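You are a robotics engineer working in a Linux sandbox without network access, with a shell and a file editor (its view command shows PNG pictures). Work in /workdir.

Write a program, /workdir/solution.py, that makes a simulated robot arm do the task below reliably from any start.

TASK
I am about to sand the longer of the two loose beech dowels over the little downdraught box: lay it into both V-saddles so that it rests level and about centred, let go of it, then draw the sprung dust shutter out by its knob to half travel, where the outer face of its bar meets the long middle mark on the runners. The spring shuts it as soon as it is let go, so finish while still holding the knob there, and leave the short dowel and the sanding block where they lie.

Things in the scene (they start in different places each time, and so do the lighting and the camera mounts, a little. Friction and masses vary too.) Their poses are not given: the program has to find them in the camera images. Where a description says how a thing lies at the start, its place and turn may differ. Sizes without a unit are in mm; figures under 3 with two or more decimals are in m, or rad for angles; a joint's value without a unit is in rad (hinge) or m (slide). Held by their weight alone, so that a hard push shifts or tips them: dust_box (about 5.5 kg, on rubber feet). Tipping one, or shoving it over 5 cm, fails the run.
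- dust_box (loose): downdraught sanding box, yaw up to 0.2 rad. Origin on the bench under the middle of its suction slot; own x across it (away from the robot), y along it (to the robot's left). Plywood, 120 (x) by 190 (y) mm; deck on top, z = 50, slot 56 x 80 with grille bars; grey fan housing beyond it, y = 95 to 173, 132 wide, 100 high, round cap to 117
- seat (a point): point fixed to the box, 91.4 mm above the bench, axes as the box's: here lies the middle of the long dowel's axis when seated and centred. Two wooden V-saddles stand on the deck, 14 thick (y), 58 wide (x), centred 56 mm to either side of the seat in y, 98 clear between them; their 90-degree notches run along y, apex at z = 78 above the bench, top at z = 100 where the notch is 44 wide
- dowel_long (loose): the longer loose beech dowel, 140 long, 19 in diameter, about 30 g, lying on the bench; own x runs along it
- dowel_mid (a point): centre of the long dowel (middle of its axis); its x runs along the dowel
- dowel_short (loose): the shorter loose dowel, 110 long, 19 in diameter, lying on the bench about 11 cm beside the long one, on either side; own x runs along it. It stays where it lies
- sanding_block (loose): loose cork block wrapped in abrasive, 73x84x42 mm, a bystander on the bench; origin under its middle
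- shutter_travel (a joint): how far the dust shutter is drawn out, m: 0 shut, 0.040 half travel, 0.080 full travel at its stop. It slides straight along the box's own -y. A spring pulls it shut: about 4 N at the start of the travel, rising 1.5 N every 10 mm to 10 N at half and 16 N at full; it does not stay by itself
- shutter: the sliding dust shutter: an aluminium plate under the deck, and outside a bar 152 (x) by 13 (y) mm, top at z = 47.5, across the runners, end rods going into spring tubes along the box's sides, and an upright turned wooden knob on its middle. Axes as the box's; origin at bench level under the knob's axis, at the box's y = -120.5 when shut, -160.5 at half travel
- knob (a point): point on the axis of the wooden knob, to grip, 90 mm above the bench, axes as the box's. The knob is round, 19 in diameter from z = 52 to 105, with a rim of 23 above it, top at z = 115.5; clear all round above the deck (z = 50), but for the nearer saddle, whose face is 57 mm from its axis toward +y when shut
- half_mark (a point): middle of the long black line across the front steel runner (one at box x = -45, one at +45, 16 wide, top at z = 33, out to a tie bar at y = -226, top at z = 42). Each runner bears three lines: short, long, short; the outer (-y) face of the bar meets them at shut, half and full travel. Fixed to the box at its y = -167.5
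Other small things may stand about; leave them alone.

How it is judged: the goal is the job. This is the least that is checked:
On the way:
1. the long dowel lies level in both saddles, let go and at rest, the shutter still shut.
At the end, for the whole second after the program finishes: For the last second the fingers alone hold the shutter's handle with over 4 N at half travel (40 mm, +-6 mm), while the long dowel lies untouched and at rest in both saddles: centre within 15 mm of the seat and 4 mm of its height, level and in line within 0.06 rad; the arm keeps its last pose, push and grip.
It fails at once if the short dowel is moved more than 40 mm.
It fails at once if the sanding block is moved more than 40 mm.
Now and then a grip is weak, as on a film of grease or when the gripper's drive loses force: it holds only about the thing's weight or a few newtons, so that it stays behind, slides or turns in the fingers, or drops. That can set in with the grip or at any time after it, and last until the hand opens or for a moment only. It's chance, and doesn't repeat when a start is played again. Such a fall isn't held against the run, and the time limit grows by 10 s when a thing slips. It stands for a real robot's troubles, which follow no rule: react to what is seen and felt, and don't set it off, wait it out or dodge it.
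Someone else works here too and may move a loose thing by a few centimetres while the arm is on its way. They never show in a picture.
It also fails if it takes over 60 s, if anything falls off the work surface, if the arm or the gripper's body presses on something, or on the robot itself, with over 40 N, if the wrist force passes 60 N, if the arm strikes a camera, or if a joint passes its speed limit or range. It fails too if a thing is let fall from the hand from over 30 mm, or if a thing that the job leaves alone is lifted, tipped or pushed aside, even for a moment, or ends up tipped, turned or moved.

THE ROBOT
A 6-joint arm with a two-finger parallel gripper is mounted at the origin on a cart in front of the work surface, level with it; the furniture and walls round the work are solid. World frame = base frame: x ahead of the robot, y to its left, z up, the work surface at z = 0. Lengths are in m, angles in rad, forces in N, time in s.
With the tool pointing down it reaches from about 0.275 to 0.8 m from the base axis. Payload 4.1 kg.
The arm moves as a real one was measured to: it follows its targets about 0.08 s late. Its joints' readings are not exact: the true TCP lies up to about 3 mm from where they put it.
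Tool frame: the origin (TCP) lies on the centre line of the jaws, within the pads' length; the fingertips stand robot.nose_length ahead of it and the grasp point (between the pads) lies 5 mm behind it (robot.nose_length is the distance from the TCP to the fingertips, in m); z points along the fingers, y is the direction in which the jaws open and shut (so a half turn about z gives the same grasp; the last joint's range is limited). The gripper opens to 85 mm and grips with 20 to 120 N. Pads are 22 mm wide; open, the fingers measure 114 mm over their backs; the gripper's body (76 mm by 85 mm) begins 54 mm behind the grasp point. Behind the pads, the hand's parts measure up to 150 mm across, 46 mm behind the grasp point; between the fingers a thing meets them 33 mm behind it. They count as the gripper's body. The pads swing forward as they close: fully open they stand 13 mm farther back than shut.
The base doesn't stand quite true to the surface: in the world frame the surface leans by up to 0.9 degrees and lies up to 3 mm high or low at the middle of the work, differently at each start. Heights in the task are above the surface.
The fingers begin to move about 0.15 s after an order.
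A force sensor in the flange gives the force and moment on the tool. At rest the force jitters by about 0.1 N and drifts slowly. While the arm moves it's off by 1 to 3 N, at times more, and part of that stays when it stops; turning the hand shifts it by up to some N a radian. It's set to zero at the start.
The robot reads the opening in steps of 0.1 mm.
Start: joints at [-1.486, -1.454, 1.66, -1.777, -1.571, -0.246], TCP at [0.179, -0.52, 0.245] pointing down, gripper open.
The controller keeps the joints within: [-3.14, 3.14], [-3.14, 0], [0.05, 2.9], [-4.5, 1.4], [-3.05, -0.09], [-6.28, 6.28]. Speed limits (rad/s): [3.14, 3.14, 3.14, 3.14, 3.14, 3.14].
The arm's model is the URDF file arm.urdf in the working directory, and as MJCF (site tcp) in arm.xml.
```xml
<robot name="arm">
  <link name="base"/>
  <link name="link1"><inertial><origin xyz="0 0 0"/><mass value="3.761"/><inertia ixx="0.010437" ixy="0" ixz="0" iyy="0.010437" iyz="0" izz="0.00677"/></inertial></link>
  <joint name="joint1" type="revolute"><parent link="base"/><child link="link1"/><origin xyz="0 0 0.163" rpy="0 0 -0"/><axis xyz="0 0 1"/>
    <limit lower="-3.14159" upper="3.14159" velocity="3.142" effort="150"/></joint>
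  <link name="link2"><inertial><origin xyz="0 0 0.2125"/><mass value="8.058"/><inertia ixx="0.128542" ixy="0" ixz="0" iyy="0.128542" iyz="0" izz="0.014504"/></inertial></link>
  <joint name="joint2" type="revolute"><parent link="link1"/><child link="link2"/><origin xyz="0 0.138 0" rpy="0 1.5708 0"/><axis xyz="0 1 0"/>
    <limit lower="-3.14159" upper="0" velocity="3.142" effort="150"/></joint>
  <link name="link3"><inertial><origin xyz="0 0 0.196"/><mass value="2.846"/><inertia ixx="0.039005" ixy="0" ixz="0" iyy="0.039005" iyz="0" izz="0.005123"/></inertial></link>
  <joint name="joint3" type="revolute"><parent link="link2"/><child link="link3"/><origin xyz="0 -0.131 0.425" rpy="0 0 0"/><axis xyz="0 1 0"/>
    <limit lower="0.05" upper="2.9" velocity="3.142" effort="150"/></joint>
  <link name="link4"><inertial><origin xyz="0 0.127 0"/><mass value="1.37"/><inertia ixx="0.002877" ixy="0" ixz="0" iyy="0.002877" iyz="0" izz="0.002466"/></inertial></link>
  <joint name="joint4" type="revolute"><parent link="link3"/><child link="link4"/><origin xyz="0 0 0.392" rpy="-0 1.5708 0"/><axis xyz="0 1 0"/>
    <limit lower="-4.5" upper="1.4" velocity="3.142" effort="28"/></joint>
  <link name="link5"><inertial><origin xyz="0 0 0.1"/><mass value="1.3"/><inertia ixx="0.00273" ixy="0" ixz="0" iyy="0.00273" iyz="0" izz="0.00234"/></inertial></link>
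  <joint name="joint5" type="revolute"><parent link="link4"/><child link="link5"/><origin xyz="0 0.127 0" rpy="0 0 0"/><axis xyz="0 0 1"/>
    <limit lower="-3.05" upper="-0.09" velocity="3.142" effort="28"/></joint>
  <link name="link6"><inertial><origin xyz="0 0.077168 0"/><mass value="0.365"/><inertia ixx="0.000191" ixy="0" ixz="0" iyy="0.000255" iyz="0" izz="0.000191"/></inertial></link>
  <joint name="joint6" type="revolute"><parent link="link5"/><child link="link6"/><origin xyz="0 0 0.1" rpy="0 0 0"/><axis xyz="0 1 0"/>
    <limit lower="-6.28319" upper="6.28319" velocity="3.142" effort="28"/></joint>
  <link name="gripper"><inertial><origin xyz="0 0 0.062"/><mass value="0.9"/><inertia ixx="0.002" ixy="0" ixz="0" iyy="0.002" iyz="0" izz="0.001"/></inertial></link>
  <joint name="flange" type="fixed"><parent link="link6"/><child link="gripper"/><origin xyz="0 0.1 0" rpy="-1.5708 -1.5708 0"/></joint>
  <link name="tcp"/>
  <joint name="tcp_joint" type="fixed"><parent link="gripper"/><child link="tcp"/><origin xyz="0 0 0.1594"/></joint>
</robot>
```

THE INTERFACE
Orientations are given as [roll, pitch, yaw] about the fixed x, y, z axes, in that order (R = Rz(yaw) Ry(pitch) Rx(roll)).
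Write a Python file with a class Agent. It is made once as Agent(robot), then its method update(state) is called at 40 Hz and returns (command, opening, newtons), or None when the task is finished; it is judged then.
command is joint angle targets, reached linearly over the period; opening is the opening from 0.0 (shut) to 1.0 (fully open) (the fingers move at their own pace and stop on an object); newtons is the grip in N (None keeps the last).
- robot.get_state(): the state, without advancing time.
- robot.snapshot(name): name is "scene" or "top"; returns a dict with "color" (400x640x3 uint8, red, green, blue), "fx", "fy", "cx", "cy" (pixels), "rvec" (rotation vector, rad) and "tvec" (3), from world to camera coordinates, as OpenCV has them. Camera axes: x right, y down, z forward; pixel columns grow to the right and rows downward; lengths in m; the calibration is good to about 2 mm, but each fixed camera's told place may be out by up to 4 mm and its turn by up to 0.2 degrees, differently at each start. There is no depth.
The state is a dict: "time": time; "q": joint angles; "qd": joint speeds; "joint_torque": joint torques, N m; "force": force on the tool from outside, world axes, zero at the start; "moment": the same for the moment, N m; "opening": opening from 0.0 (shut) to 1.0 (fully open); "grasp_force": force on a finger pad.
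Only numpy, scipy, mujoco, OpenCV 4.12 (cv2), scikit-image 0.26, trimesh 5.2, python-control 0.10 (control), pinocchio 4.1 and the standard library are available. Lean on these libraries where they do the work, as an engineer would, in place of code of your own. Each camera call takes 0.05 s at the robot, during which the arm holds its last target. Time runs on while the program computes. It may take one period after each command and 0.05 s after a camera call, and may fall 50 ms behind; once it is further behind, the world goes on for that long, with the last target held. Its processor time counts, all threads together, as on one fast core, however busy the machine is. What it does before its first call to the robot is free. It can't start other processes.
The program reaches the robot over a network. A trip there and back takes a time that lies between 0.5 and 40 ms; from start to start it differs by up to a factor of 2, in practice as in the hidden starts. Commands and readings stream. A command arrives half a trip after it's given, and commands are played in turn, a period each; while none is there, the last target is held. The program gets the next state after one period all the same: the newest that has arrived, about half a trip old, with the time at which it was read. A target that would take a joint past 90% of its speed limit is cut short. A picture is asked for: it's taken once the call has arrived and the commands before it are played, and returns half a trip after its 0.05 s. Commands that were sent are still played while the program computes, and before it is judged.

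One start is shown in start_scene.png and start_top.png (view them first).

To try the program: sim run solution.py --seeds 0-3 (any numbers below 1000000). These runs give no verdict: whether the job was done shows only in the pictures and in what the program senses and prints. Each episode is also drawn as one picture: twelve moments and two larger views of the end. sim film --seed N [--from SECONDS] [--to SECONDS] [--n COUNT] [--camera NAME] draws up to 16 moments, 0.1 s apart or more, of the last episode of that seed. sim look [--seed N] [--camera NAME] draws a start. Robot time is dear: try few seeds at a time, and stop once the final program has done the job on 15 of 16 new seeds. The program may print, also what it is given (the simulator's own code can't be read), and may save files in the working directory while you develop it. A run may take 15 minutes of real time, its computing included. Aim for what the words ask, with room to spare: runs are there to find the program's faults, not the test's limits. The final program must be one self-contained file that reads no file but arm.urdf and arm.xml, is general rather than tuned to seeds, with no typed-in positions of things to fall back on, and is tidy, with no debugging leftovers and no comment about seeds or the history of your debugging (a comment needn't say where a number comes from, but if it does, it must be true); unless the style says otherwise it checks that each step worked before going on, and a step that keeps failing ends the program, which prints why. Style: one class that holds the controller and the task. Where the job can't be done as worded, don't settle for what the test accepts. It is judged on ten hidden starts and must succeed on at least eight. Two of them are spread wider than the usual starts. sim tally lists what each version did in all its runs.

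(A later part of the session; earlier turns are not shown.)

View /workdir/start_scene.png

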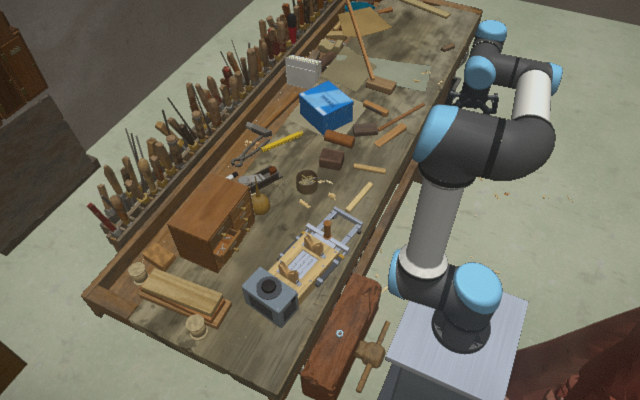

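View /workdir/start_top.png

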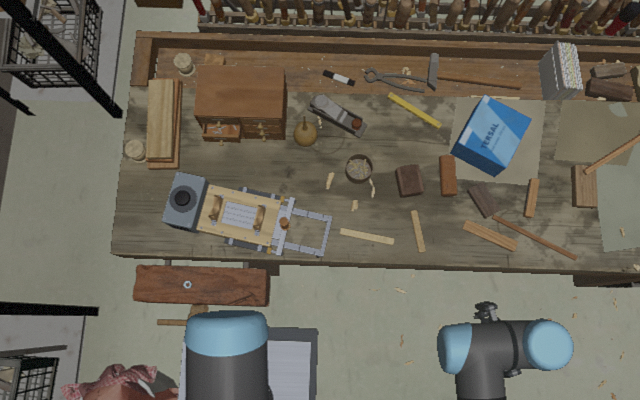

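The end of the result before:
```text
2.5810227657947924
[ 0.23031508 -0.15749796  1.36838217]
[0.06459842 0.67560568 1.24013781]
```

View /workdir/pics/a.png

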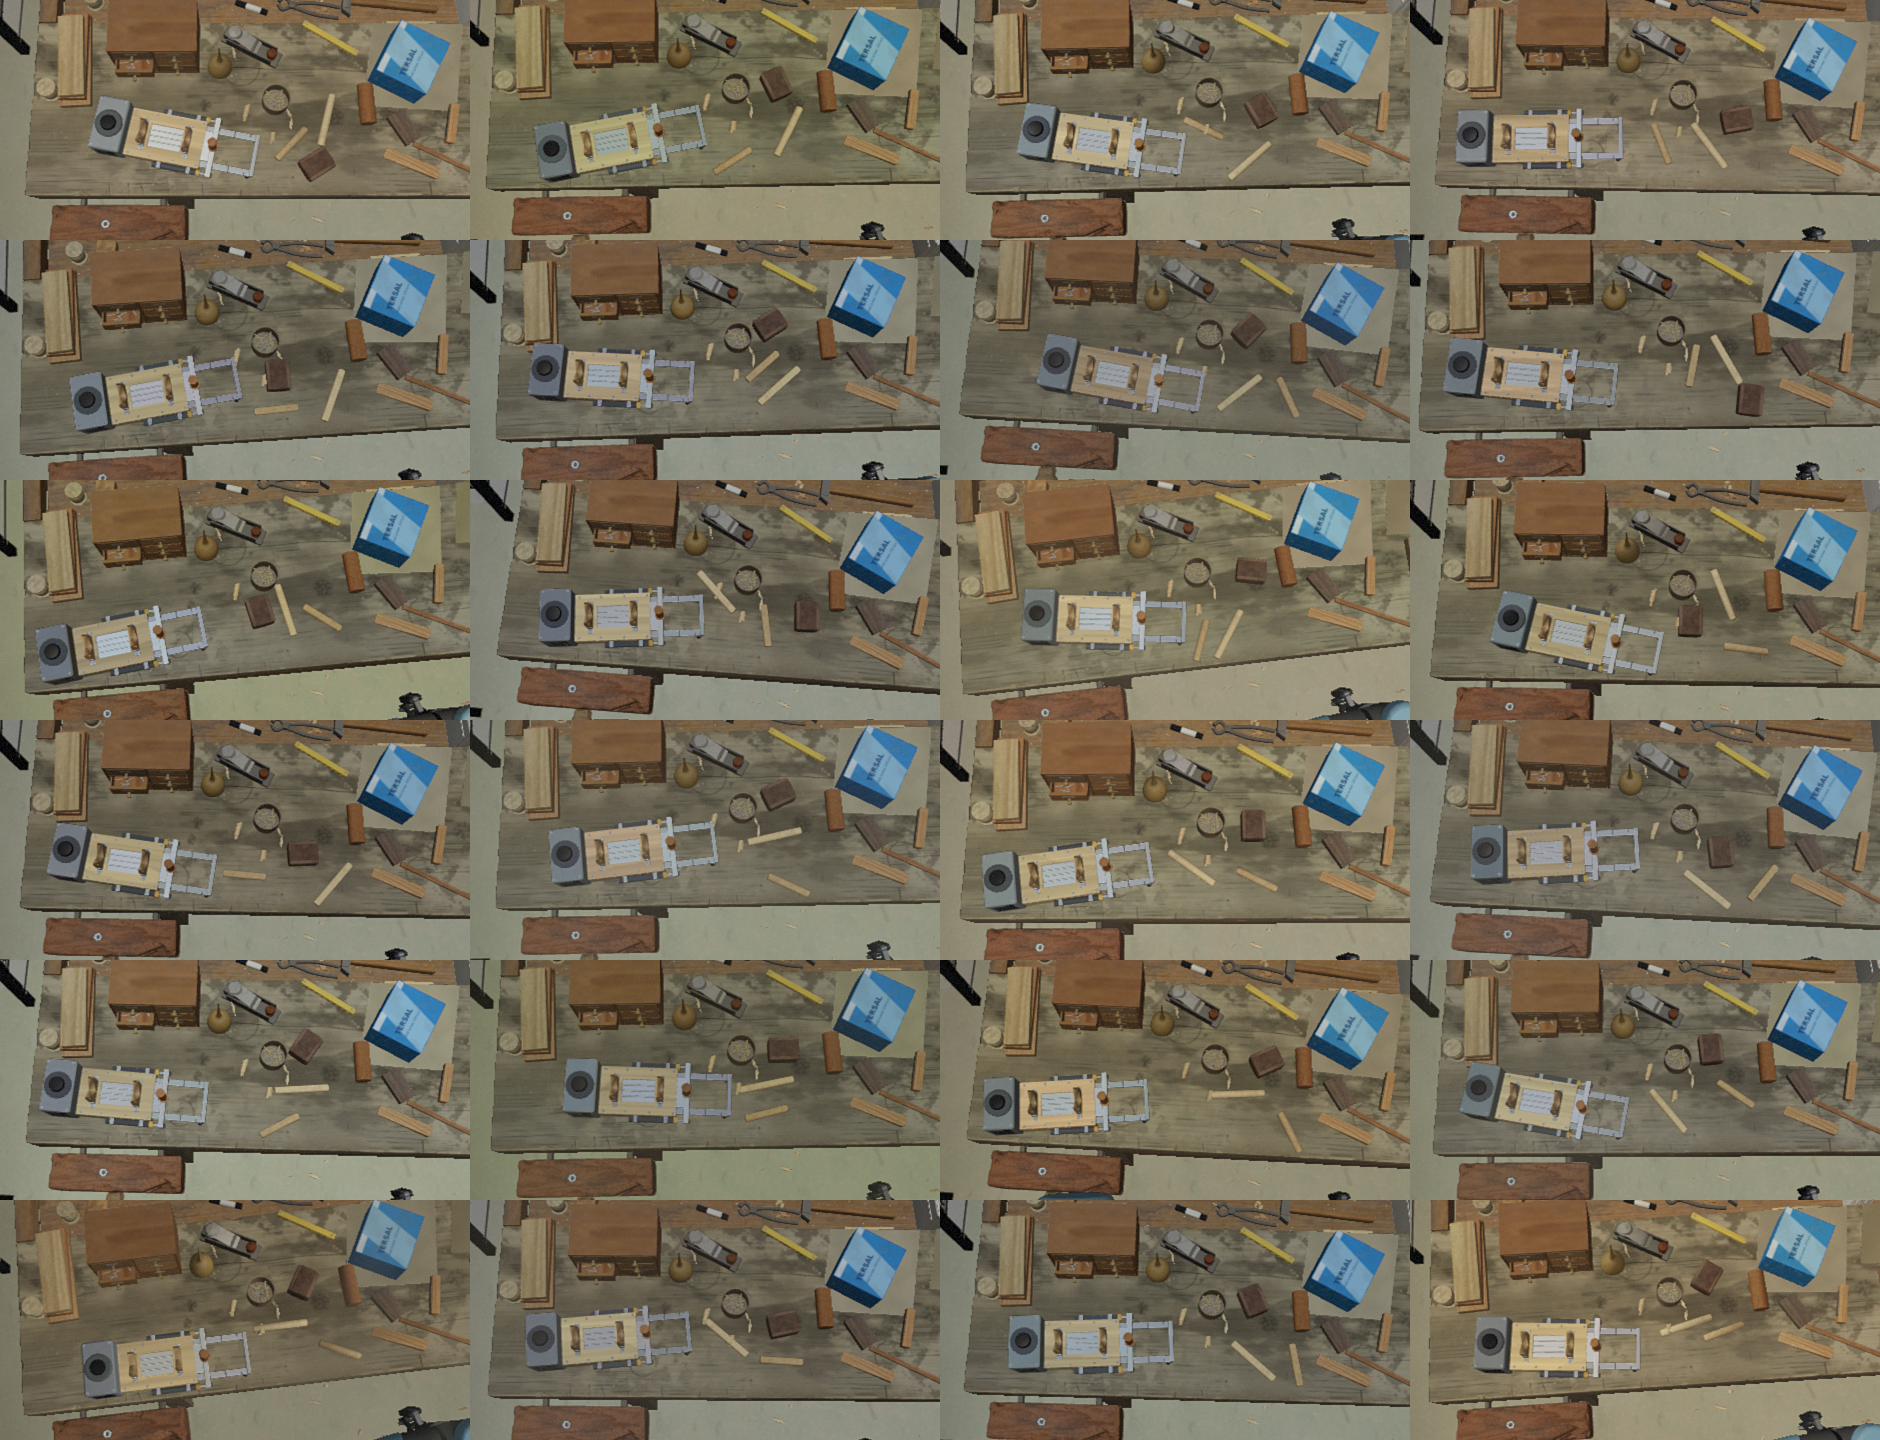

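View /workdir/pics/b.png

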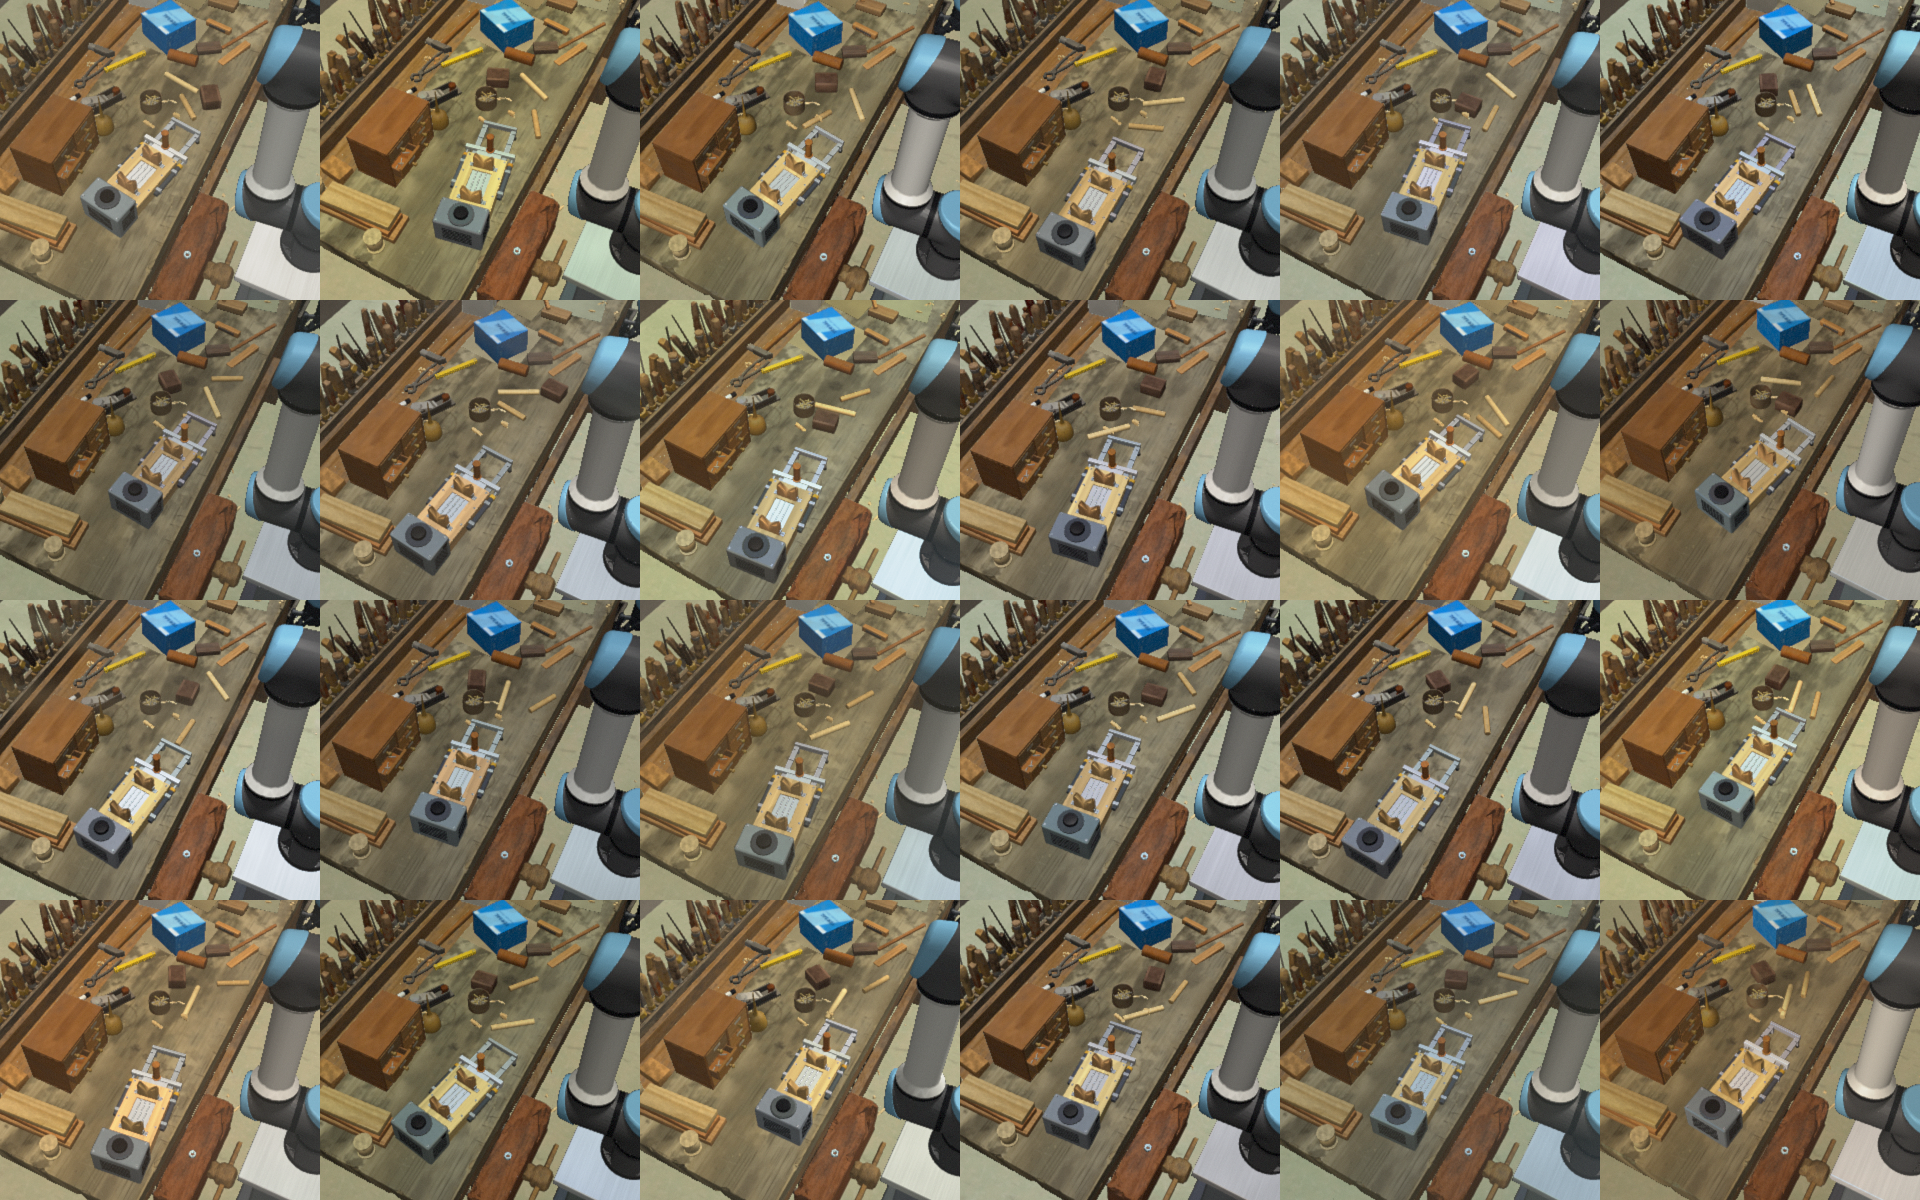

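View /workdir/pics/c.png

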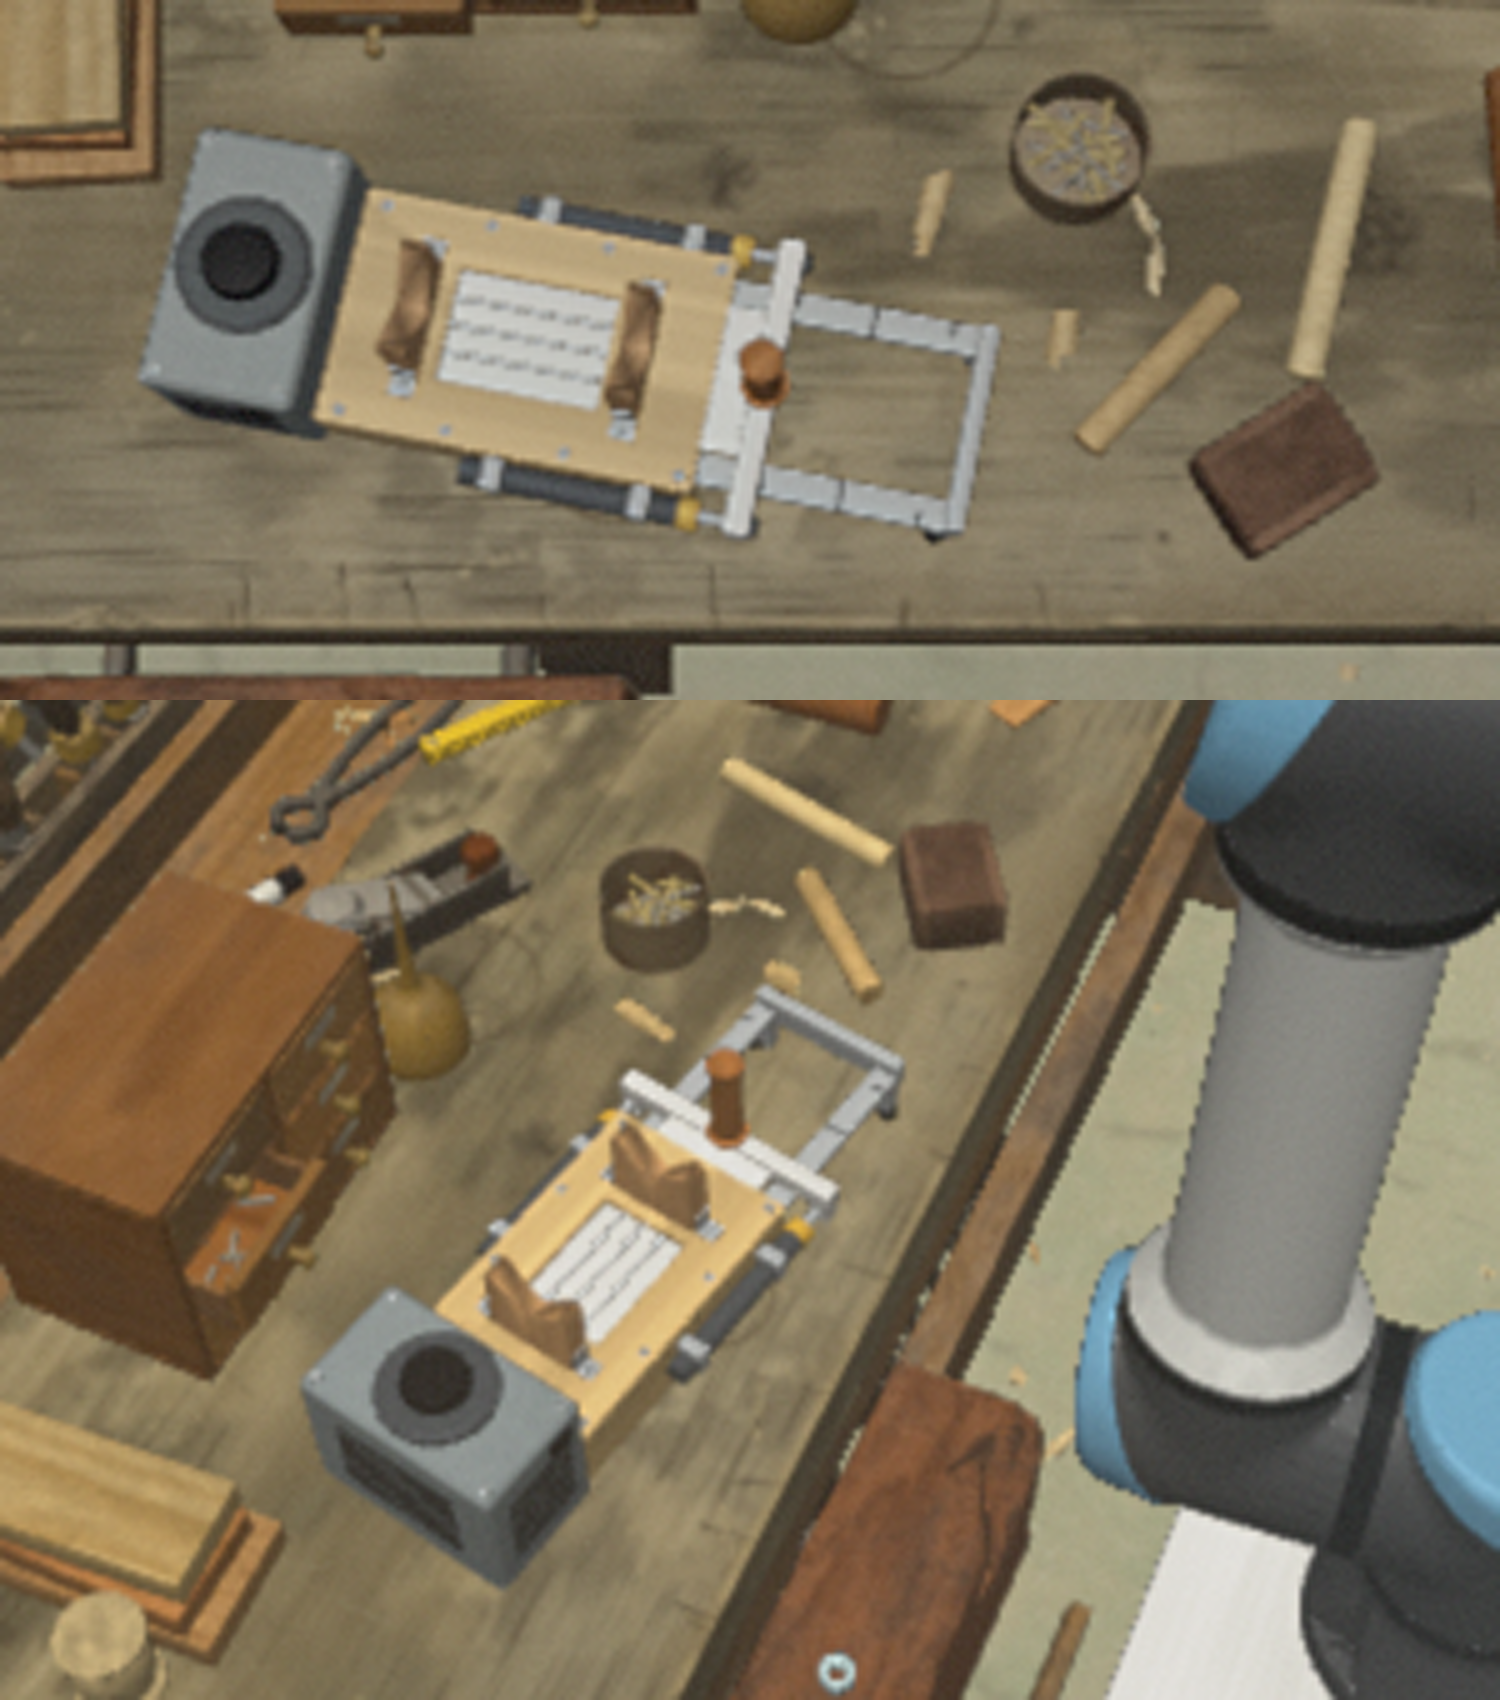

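```bash
cd /workdir; cat > common.py <<'E'
import pickle,cv2,numpy as np
def load(i): return pickle.load(open(f'/workdir/data/s{i}.pkl','rb'))
def mos(ims,n):
    ims=list(ims)
    while len(ims)%n: ims.append(ims[0]*0)
    return np.vstack([np.hstack(ims[i:i+n]) for i in range(0,len(ims),n)])
def P(c):
    K=np.array([[c['fx'],0,c['cx']],[0,c['fy'],c['cy']],[0,0,1]])
    return K@np.c_[cv2.Rodrigues(c['rvec'])[0],c['tvec']]
def rect(c,z,x1,y1,w,h,res):
    H=P(c)@np.array([[0,-res,x1],[-res,0,y1],[0,0,z],[0,0,1]])
    return cv2.warpPerspective(c['color'],H,(w,h),flags=cv2.INTER_CUBIC|cv2.WARP_INVERSE_MAP)
def save(n,im): cv2.imwrite(f'/workdir/pics/{n}.png',np.clip(im,0,255).astype(np.uint8)[...,::-1])
E
python3 - <<'E'
from common import *
ims=[]
for i in (8,23):
  for n in('top','scene'):
    im=rect(load(i)[n],0.0095,0.85,0.45,960,480,0.00125)
    for x in np.arange(.3,.85,.1):
        for y in np.arange(-.7,.45,.1): cv2.circle(im,(int((.45-y)*800),int((.85-x)*800)),2,(255,0,0) if abs(y)>.01 else (0,0,255),-1)
    ims.append(im)
save('a',mos(ims,2))
save('b',mos([rect(load(i)['top'],0.02,0.68,0.0,320,260,0.0015) for i in range(24)],6))
E
```

View /workdir/pics/a.png

View /workdir/pics/b.png

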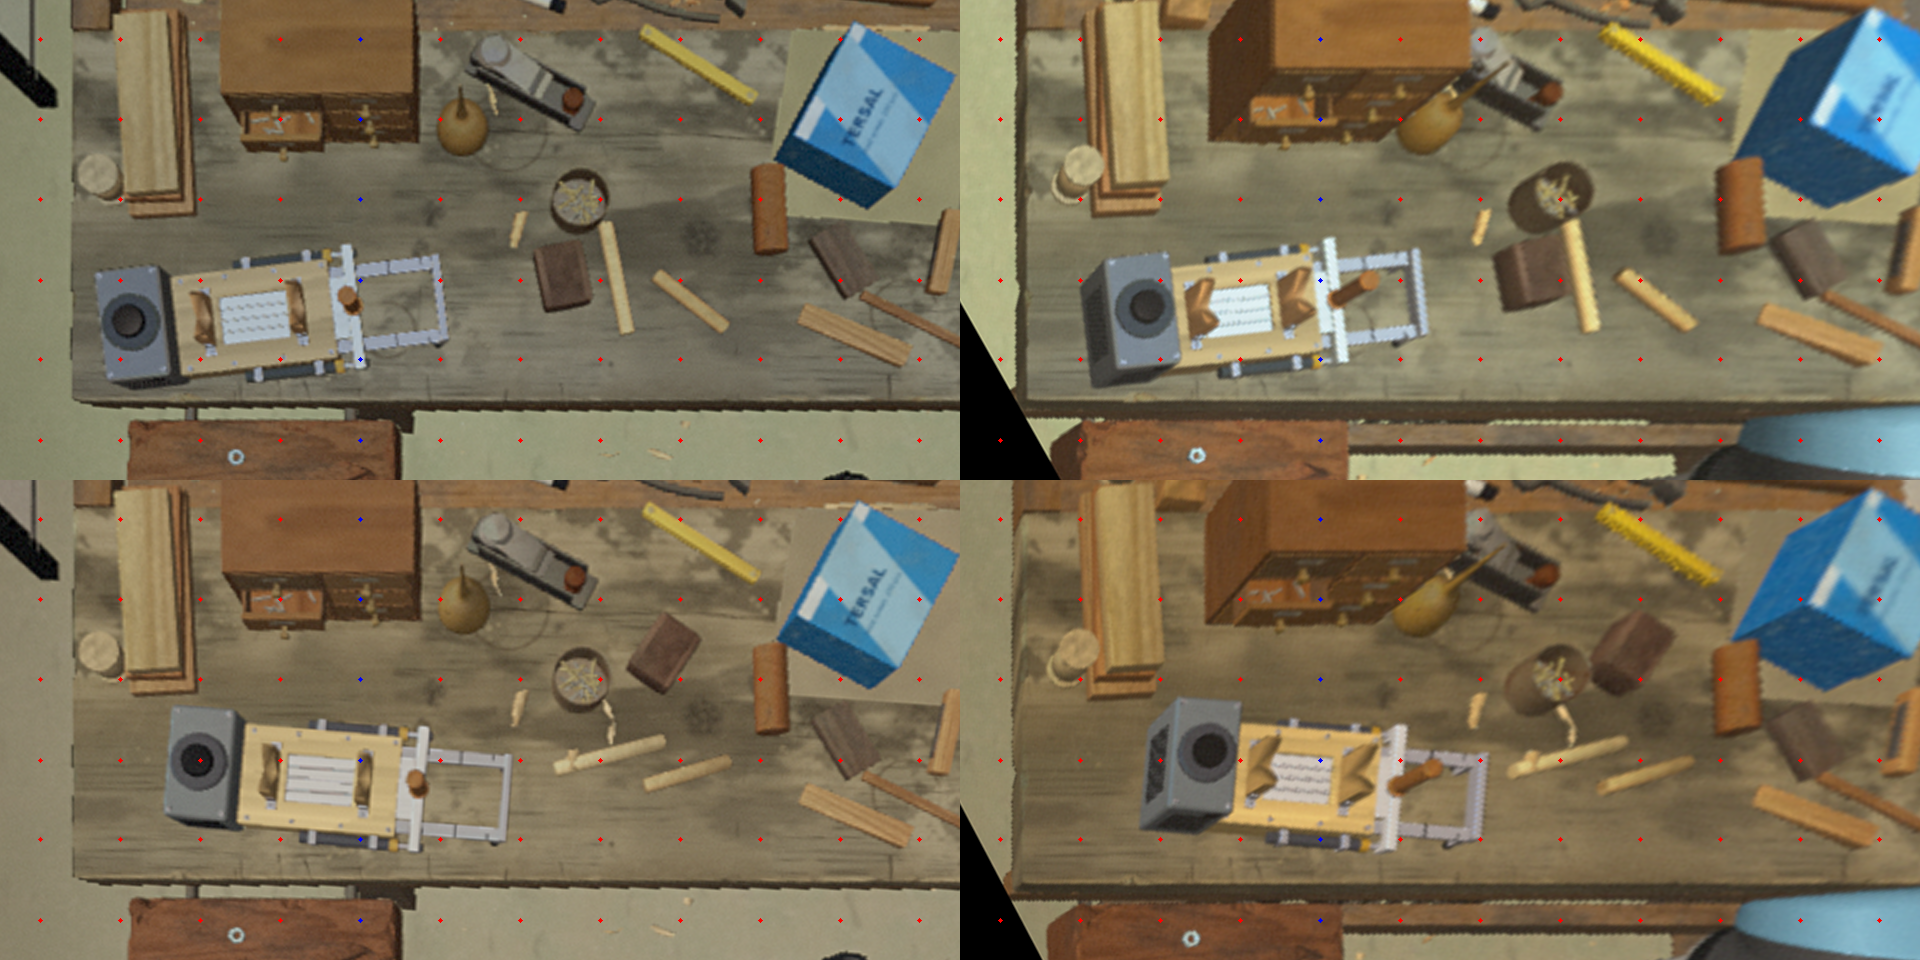

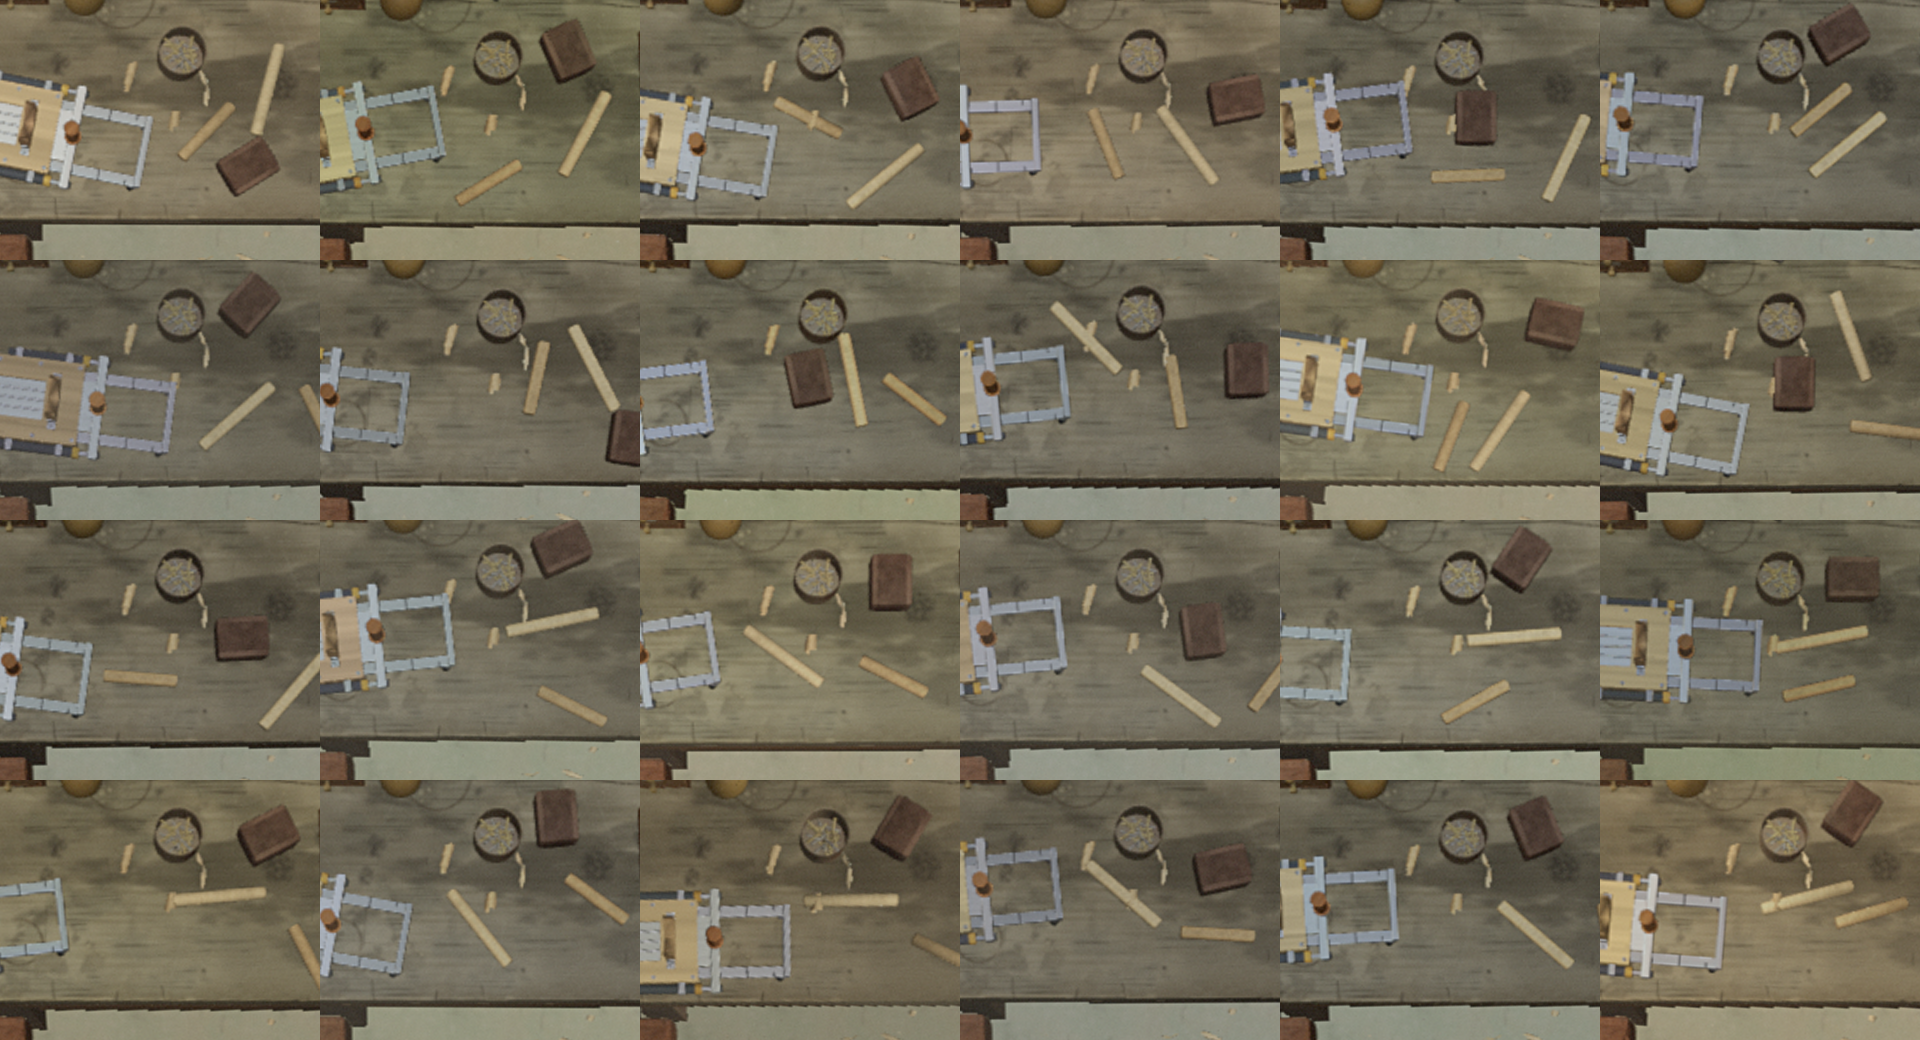

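```bash
cd /workdir; cat > p1.py <<'E'
from common import *
import time
from scipy.optimize import minimize
cv2.setNumThreads(1)
X1,Y1=0.82,0.5
def rz(a): c,s=np.cos(a),np.sin(a); return np.array([[c,-s,0],[s,c,0],[0,0,1]])
def plan(im,Pm,z,res):
    H=Pm@np.array([[0,-res,X1],[-res,0,Y1],[0,0,z],[0,0,1]])
    return cv2.warpPerspective(im,H,(int(1.15/res),int(.56/res)),flags=cv2.INTER_LINEAR|cv2.WARP_INVERSE_MAP)
def view(c):
    Pm=P(c); im=c['color'].astype(np.float32)
    g=np.median(plan(im,Pm,0,.005)[30:90].reshape(-1,3),0)
    return dict(P=Pm,im=cv2.GaussianBlur(im/g,(0,0),.6),eye=-np.linalg.solve(Pm[:,:3],Pm[:,3]),g=g)
def samp(v,p,im=None):
    h=p@v['P'][:,:3].T+v['P'][:,3]; uv=(h[:,:2]/h[:,2:]).astype(np.float32)
    return cv2.remap(v['im'] if im is None else im,uv[None],None,cv2.INTER_LINEAR)[0]
STEEL=(1.5,1.7,2.2);PLY=(1.8,1.7,1.4)
PATCH=[(-60,60,-95,95,PLY),(-28,28,-40,40,STEEL),(-76,76,-127,-114,STEEL),(-53,53,-114,-95,STEEL),(-53,-37,-226,-127,STEEL),(37,53,-226,-127,STEEL),(-53,53,-231,-221,STEEL),(-66,66,95,165,(.9,1,1.4))]
def coarse(v):
    res=.005; im=cv2.GaussianBlur(plan(v['im'],v['P'],.045,res),(0,0),.8); best=(-1,)
    f=lambda im: np.dstack([im[...,0]-im[...,2],.5*im[...,1]])
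    im=f(im)
    r,c=np.mgrid[-28:29,-38:52]
    for yaw in np.arange(-.42,.43,.06):
        p=np.dstack([-r*5,-c*5,0*r])@rz(yaw); t=np.ones(r.shape+(3,),np.float32)
        for a,b,d,e,col in PATCH: t[(p[...,0]>a)&(p[...,0]<b)&(p[...,1]>d)&(p[...,1]<e)]=col
        m=cv2.matchTemplate(im,f(t),cv2.TM_CCOEFF_NORMED); _,s,_,(u,w)=cv2.minMaxLoc(m)
        if s>best[0]: best=(s,X1-(w+28)*res,Y1-(u+38)*res,yaw)
    return best
B=(0,0,1);Rr=(1,0,0);DK=(-1,0,0);BL=(-1,0,1)
def edges():
    E=[]
    def seg(a,b,z,n,w):
        k=max(2,int(np.hypot(a[0]-b[0],a[1]-b[1])/4))
        for p in np.linspace(a,b,k): E.append([*p,z,*n,0,*w])
    for s in(-1,1):
        seg((s*60,-90),(s*60,90),50,(s,0),Rr)
        seg((s*28,-36),(s*28,36),49,(s,0),B)
        seg((-25,s*40),(25,s*40),49,(0,s),B)
        seg((s*53,-215),(s*53,-135),32,(s,0),B)
        seg((s*37,-215),(s*37,-135),32,(-s,0),B)
        seg((s*15,-127),(s*74,-127),47,(0,-1),B)
    seg((-50,-231),(50,-231),42,(0,-1),B)
    seg((-50,-95),(50,-95),50,(0,1),B)
    return np.array(E,float)
E=edges()
def score(v,q):
    R=rz(q[2]);p=E[:,:3]@R.T*1e-3+[q[0],q[1],0];n=E[:,3:6]@R.T*.0017
    d=((samp(v,p-n)-samp(v,p+n))*E[:,6:]).sum(1)
    return np.tanh(d/.4).mean()
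def fit(v,q):
    sc=np.array([.003,.003,.02]);r=minimize(lambda u:-score(v,q+u*sc),np.zeros(3),method='Nelder-Mead',options=dict(initial_simplex=np.r_[np.zeros((1,3)),np.eye(3)]-.25,xatol=.03,fatol=1e-3))
    return q+r.x*sc,-r.fun
if __name__=='__main__':
  acc={}
  for i in range(24):
    d=load(i);o=[]
    for n in('top','scene'):
        t=time.time();v=view(d[n]);c=coarse(v);q,s=fit(v,np.array(c[1:]));o.append(q)
        print(i,n,v['g'].round(),np.round(c,3),q.round(4),round(s,2),round(time.time()-t,2),((o[0]-o[-1])*1e3).round(1))
        for z in(.033,.05,.1):
            T=np.eye(4);T[:3,:3]=rz(q[2]);T[:2,3]=q[:2]
            H=v['P']@T@np.array([[0,-.0005,.12],[-.0005,0,.2],[0,0,z],[0,0,1]])
            acc[z,n]=acc.get((z,n),0)+cv2.warpPerspective(d[n]['color'],H,(920,480),flags=cv2.INTER_CUBIC|cv2.WARP_INVERSE_MAP)/24
  ims=[acc[z,n] for z in(.033,.05,.1) for n in('top','scene')]
  for im in ims: im[::40,::40]=(255,0,0);im[1::40,::40]=(255,0,0);im[240,::4]=(255,0,0);im[::4,400]=(255,0,0)
  save('a',mos(ims,2))
E
python3 p1.py
```

View /workdir/pics/a.png

```text
0 top [125. 114.  91.] [ 0.735  0.495  0.01  -0.24 ] [ 0.4942  0.0087 -0.1968] 0.79 0.06 [0. 0. 0.]
0 scene [131. 116.  88.] [ 0.678  0.485  0.005 -0.24 ] [ 0.4847  0.0091 -0.1973] 0.7 0.05 [ 9.5 -0.3  0.4]
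1 top [113. 110.  83.] [0.716 0.455 0.05  0.18 ] [0.4558 0.0485 0.1806] 0.73 0.05 [0. 0. 0.]
1 scene [130. 121.  84.] [0.634 0.46  0.045 0.18 ] [0.46   0.0487 0.1809] 0.7 0.05 [-4.2 -0.1 -0.3]
2 top [120. 113.  93.] [ 0.715  0.475  0.035 -0.18 ] [ 0.4734  0.0302 -0.1648] 0.72 0.05 [0. 0. 0.]
2 scene [122. 112.  82.] [ 0.669  0.47   0.035 -0.18 ] [ 0.4681  0.039  -0.165 ] 0.69 0.05 [ 5.3 -8.8  0.2]
3 top [126. 115.  93.] [0.734 0.47  0.115 0.   ] [0.4675 0.1116 0.0355] 0.74 0.05 [0. 0. 0.]
3 scene [128. 114.  84.] [0.678 0.47  0.11  0.   ] [0.4703 0.1149 0.0375] 0.71 0.05 [-2.8 -3.3 -2. ]
4 top [108. 103.  86.] [0.739 0.475 0.04  0.12 ] [0.4748 0.0379 0.1193] 0.77 0.05 [0. 0. 0.]
4 scene [121. 112.  90.] [0.663 0.475 0.025 0.12 ] [0.4752 0.0312 0.1265] 0.71 0.05 [-0.4  6.7 -7.2]
5 top [108. 104.  89.] [ 0.732  0.5    0.08  -0.12 ] [ 0.5001  0.0796 -0.0873] 0.74 0.05 [0. 0. 0.]
5 scene [120. 114.  93.] [ 0.66   0.505  0.075 -0.12 ] [ 0.5014  0.0788 -0.0829] 0.72 0.05 [-1.3  0.8 -4.4]
6 top [105.  99.  83.] [ 0.728  0.47  -0.025 -0.12 ] [ 0.4698 -0.0275 -0.1225] 0.74 0.05 [0. 0. 0.]
6 scene [108.  99.  77.] [ 0.646  0.48  -0.03  -0.18 ] [ 0.4769 -0.0264 -0.1207] 0.69 0.05 [-7.1 -1.  -1.8]
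7 top [110. 104.  87.] [ 0.732  0.48   0.1   -0.12 ] [ 0.4799  0.1001 -0.1073] 0.74 0.05 [0. 0. 0.]
7 scene [121. 110.  87.] [ 0.69   0.485  0.095 -0.18 ] [ 0.4801  0.1    -0.1147] 0.7 0.05 [-0.2  0.1  7.4]
8 top [112. 108.  89.] [0.664 0.445 0.125 0.12 ] [0.4472 0.1243 0.1169] 0.81 0.05 [0. 0. 0.]
8 scene [128. 122.  95.] [0.655 0.455 0.12  0.06 ] [0.4492 0.1217 0.1158] 0.76 0.04 [-2.   2.6  1.1]
9 top [108. 103.  87.] [0.69  0.475 0.07  0.06 ] [0.4698 0.0696 0.1121] 0.73 0.05 [0. 0. 0.]
9 scene [117. 108.  87.] [0.618 0.465 0.07  0.06 ] [0.4628 0.0751 0.1163] 0.74 0.05 [ 7.  -5.5 -4.3]
10 top [124. 118.  93.] [ 0.758  0.5    0.01  -0.18 ] [ 0.4987  0.0068 -0.1428] 0.74 0.05 [0. 0. 0.]
10 scene [139. 123.  89.] [ 0.671  0.5    0.005 -0.18 ] [ 0.4983  0.0072 -0.1394] 0.67 0.05 [ 0.4 -0.4 -3.4]
11 top [114. 108.  86.] [ 0.701  0.455  0.015 -0.24 ] [ 0.4515  0.0139 -0.1854] 0.78 0.05 [0. 0. 0.]
11 scene [111.  97.  72.] [ 0.669  0.455  0.015 -0.24 ] [ 0.4523  0.0172 -0.1804] 0.72 0.05 [-0.8 -3.3 -5. ]
12 top [108. 102.  84.] [ 0.707  0.47   0.1   -0.12 ] [ 0.4684  0.0968 -0.1276] 0.8 0.05 [0. 0. 0.]
12 scene [126. 114.  89.] [ 0.699  0.47   0.09  -0.18 ] [ 0.4671  0.0932 -0.1233] 0.78 0.05 [ 1.3  3.6 -4.4]
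13 top [112. 106.  89.] [0.749 0.495 0.035 0.06 ] [0.4902 0.0332 0.1012] 0.75 0.05 [0. 0. 0.]
13 scene [107.  98.  79.] [0.658 0.485 0.025 0.06 ] [0.4821 0.0308 0.1021] 0.76 0.05 [ 8.2  2.4 -0.8]
14 top [126. 119.  93.] [0.695 0.455 0.115 0.12 ] [0.453  0.1151 0.1501] 0.73 0.05 [0. 0. 0.]
14 scene [128. 114.  84.] [0.666 0.46  0.115 0.12 ] [0.4564 0.116  0.1491] 0.7 0.05 [-3.4 -0.9  1. ]
15 top [112. 107.  91.] [0.72  0.485 0.075 0.06 ] [0.484  0.0744 0.1093] 0.73 0.05 [0. 0. 0.]
15 scene [118. 111.  88.] [0.62 0.48 0.07 0.06] [0.4789 0.0749 0.1078] 0.74 0.05 [ 5.1 -0.4  1.5]
16 top [119. 114.  96.] [ 0.686  0.475  0.13  -0.06 ] [ 0.4734  0.1269 -0.0583] 0.72 0.04 [0. 0. 0.]
16 scene [119. 110.  88.] [ 0.663  0.475  0.135 -0.06 ] [ 0.4741  0.137  -0.0553] 0.74 0.04 [ -0.7 -10.1  -3.1]
17 top [103.  99.  80.] [ 0.751  0.485 -0.005 -0.06 ] [ 0.486  -0.0085 -0.0517] 0.77 0.04 [0. 0. 0.]
17 scene [132. 124.  92.] [ 0.623  0.49  -0.01  -0.06 ] [ 0.4925 -0.0081 -0.0507] 0.7 0.05 [-6.5 -0.4 -0.9]
18 top [118. 110.  85.] [0.703 0.455 0.135 0.06 ] [0.4492 0.1317 0.1172] 0.76 0.05 [0. 0. 0.]
18 scene [140. 120.  87.] [0.672 0.45  0.125 0.06 ] [0.4475 0.1292 0.1158] 0.71 0.05 [1.6 2.6 1.3]
19 top [112. 107.  91.] [ 0.737  0.48   0.1   -0.18 ] [ 0.4792  0.0971 -0.175 ] 0.74 0.05 [0. 0. 0.]
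19 scene [111. 105.  79.] [ 0.708  0.475  0.09  -0.18 ] [ 0.4752  0.0925 -0.1741] 0.75 0.05 [ 4.   4.7 -0.9]
20 top [108.  99.  77.] [0.712 0.435 0.01  0.   ] [0.4339 0.008  0.012 ] 0.74 0.05 [0. 0. 0.]
20 scene [131. 117.  87.] [0.654 0.435 0.005 0.   ] [0.4342 0.009  0.0125] 0.68 0.05 [-0.3 -1.  -0.5]
21 top [107. 100.  85.] [0.704 0.5   0.085 0.06 ] [0.5001 0.0811 0.0983] 0.67 0.05 [0. 0. 0.]
21 scene [122. 112.  88.] [0.627 0.495 0.075 0.06 ] [0.4944 0.0771 0.1009] 0.69 0.05 [ 5.7  3.9 -2.5]
22 top [106. 101.  85.] [0.719 0.475 0.06  0.06 ] [0.4767 0.0562 0.0631] 0.76 0.05 [0. 0. 0.]
22 scene [110. 103.  83.] [0.663 0.475 0.06  0.   ] [0.4711 0.064  0.0662] 0.71 0.05 [ 5.6 -7.8 -3.1]
23 top [129. 116.  89.] [ 0.728  0.47   0.045 -0.12 ] [ 0.4677  0.0449 -0.0846] 0.76 0.05 [0. 0. 0.]
23 scene [119. 102.  72.] [ 0.708  0.465  0.045 -0.12 ] [ 0.4638  0.0492 -0.0784] 0.74 0.05 [ 4.  -4.2 -6.2]
```

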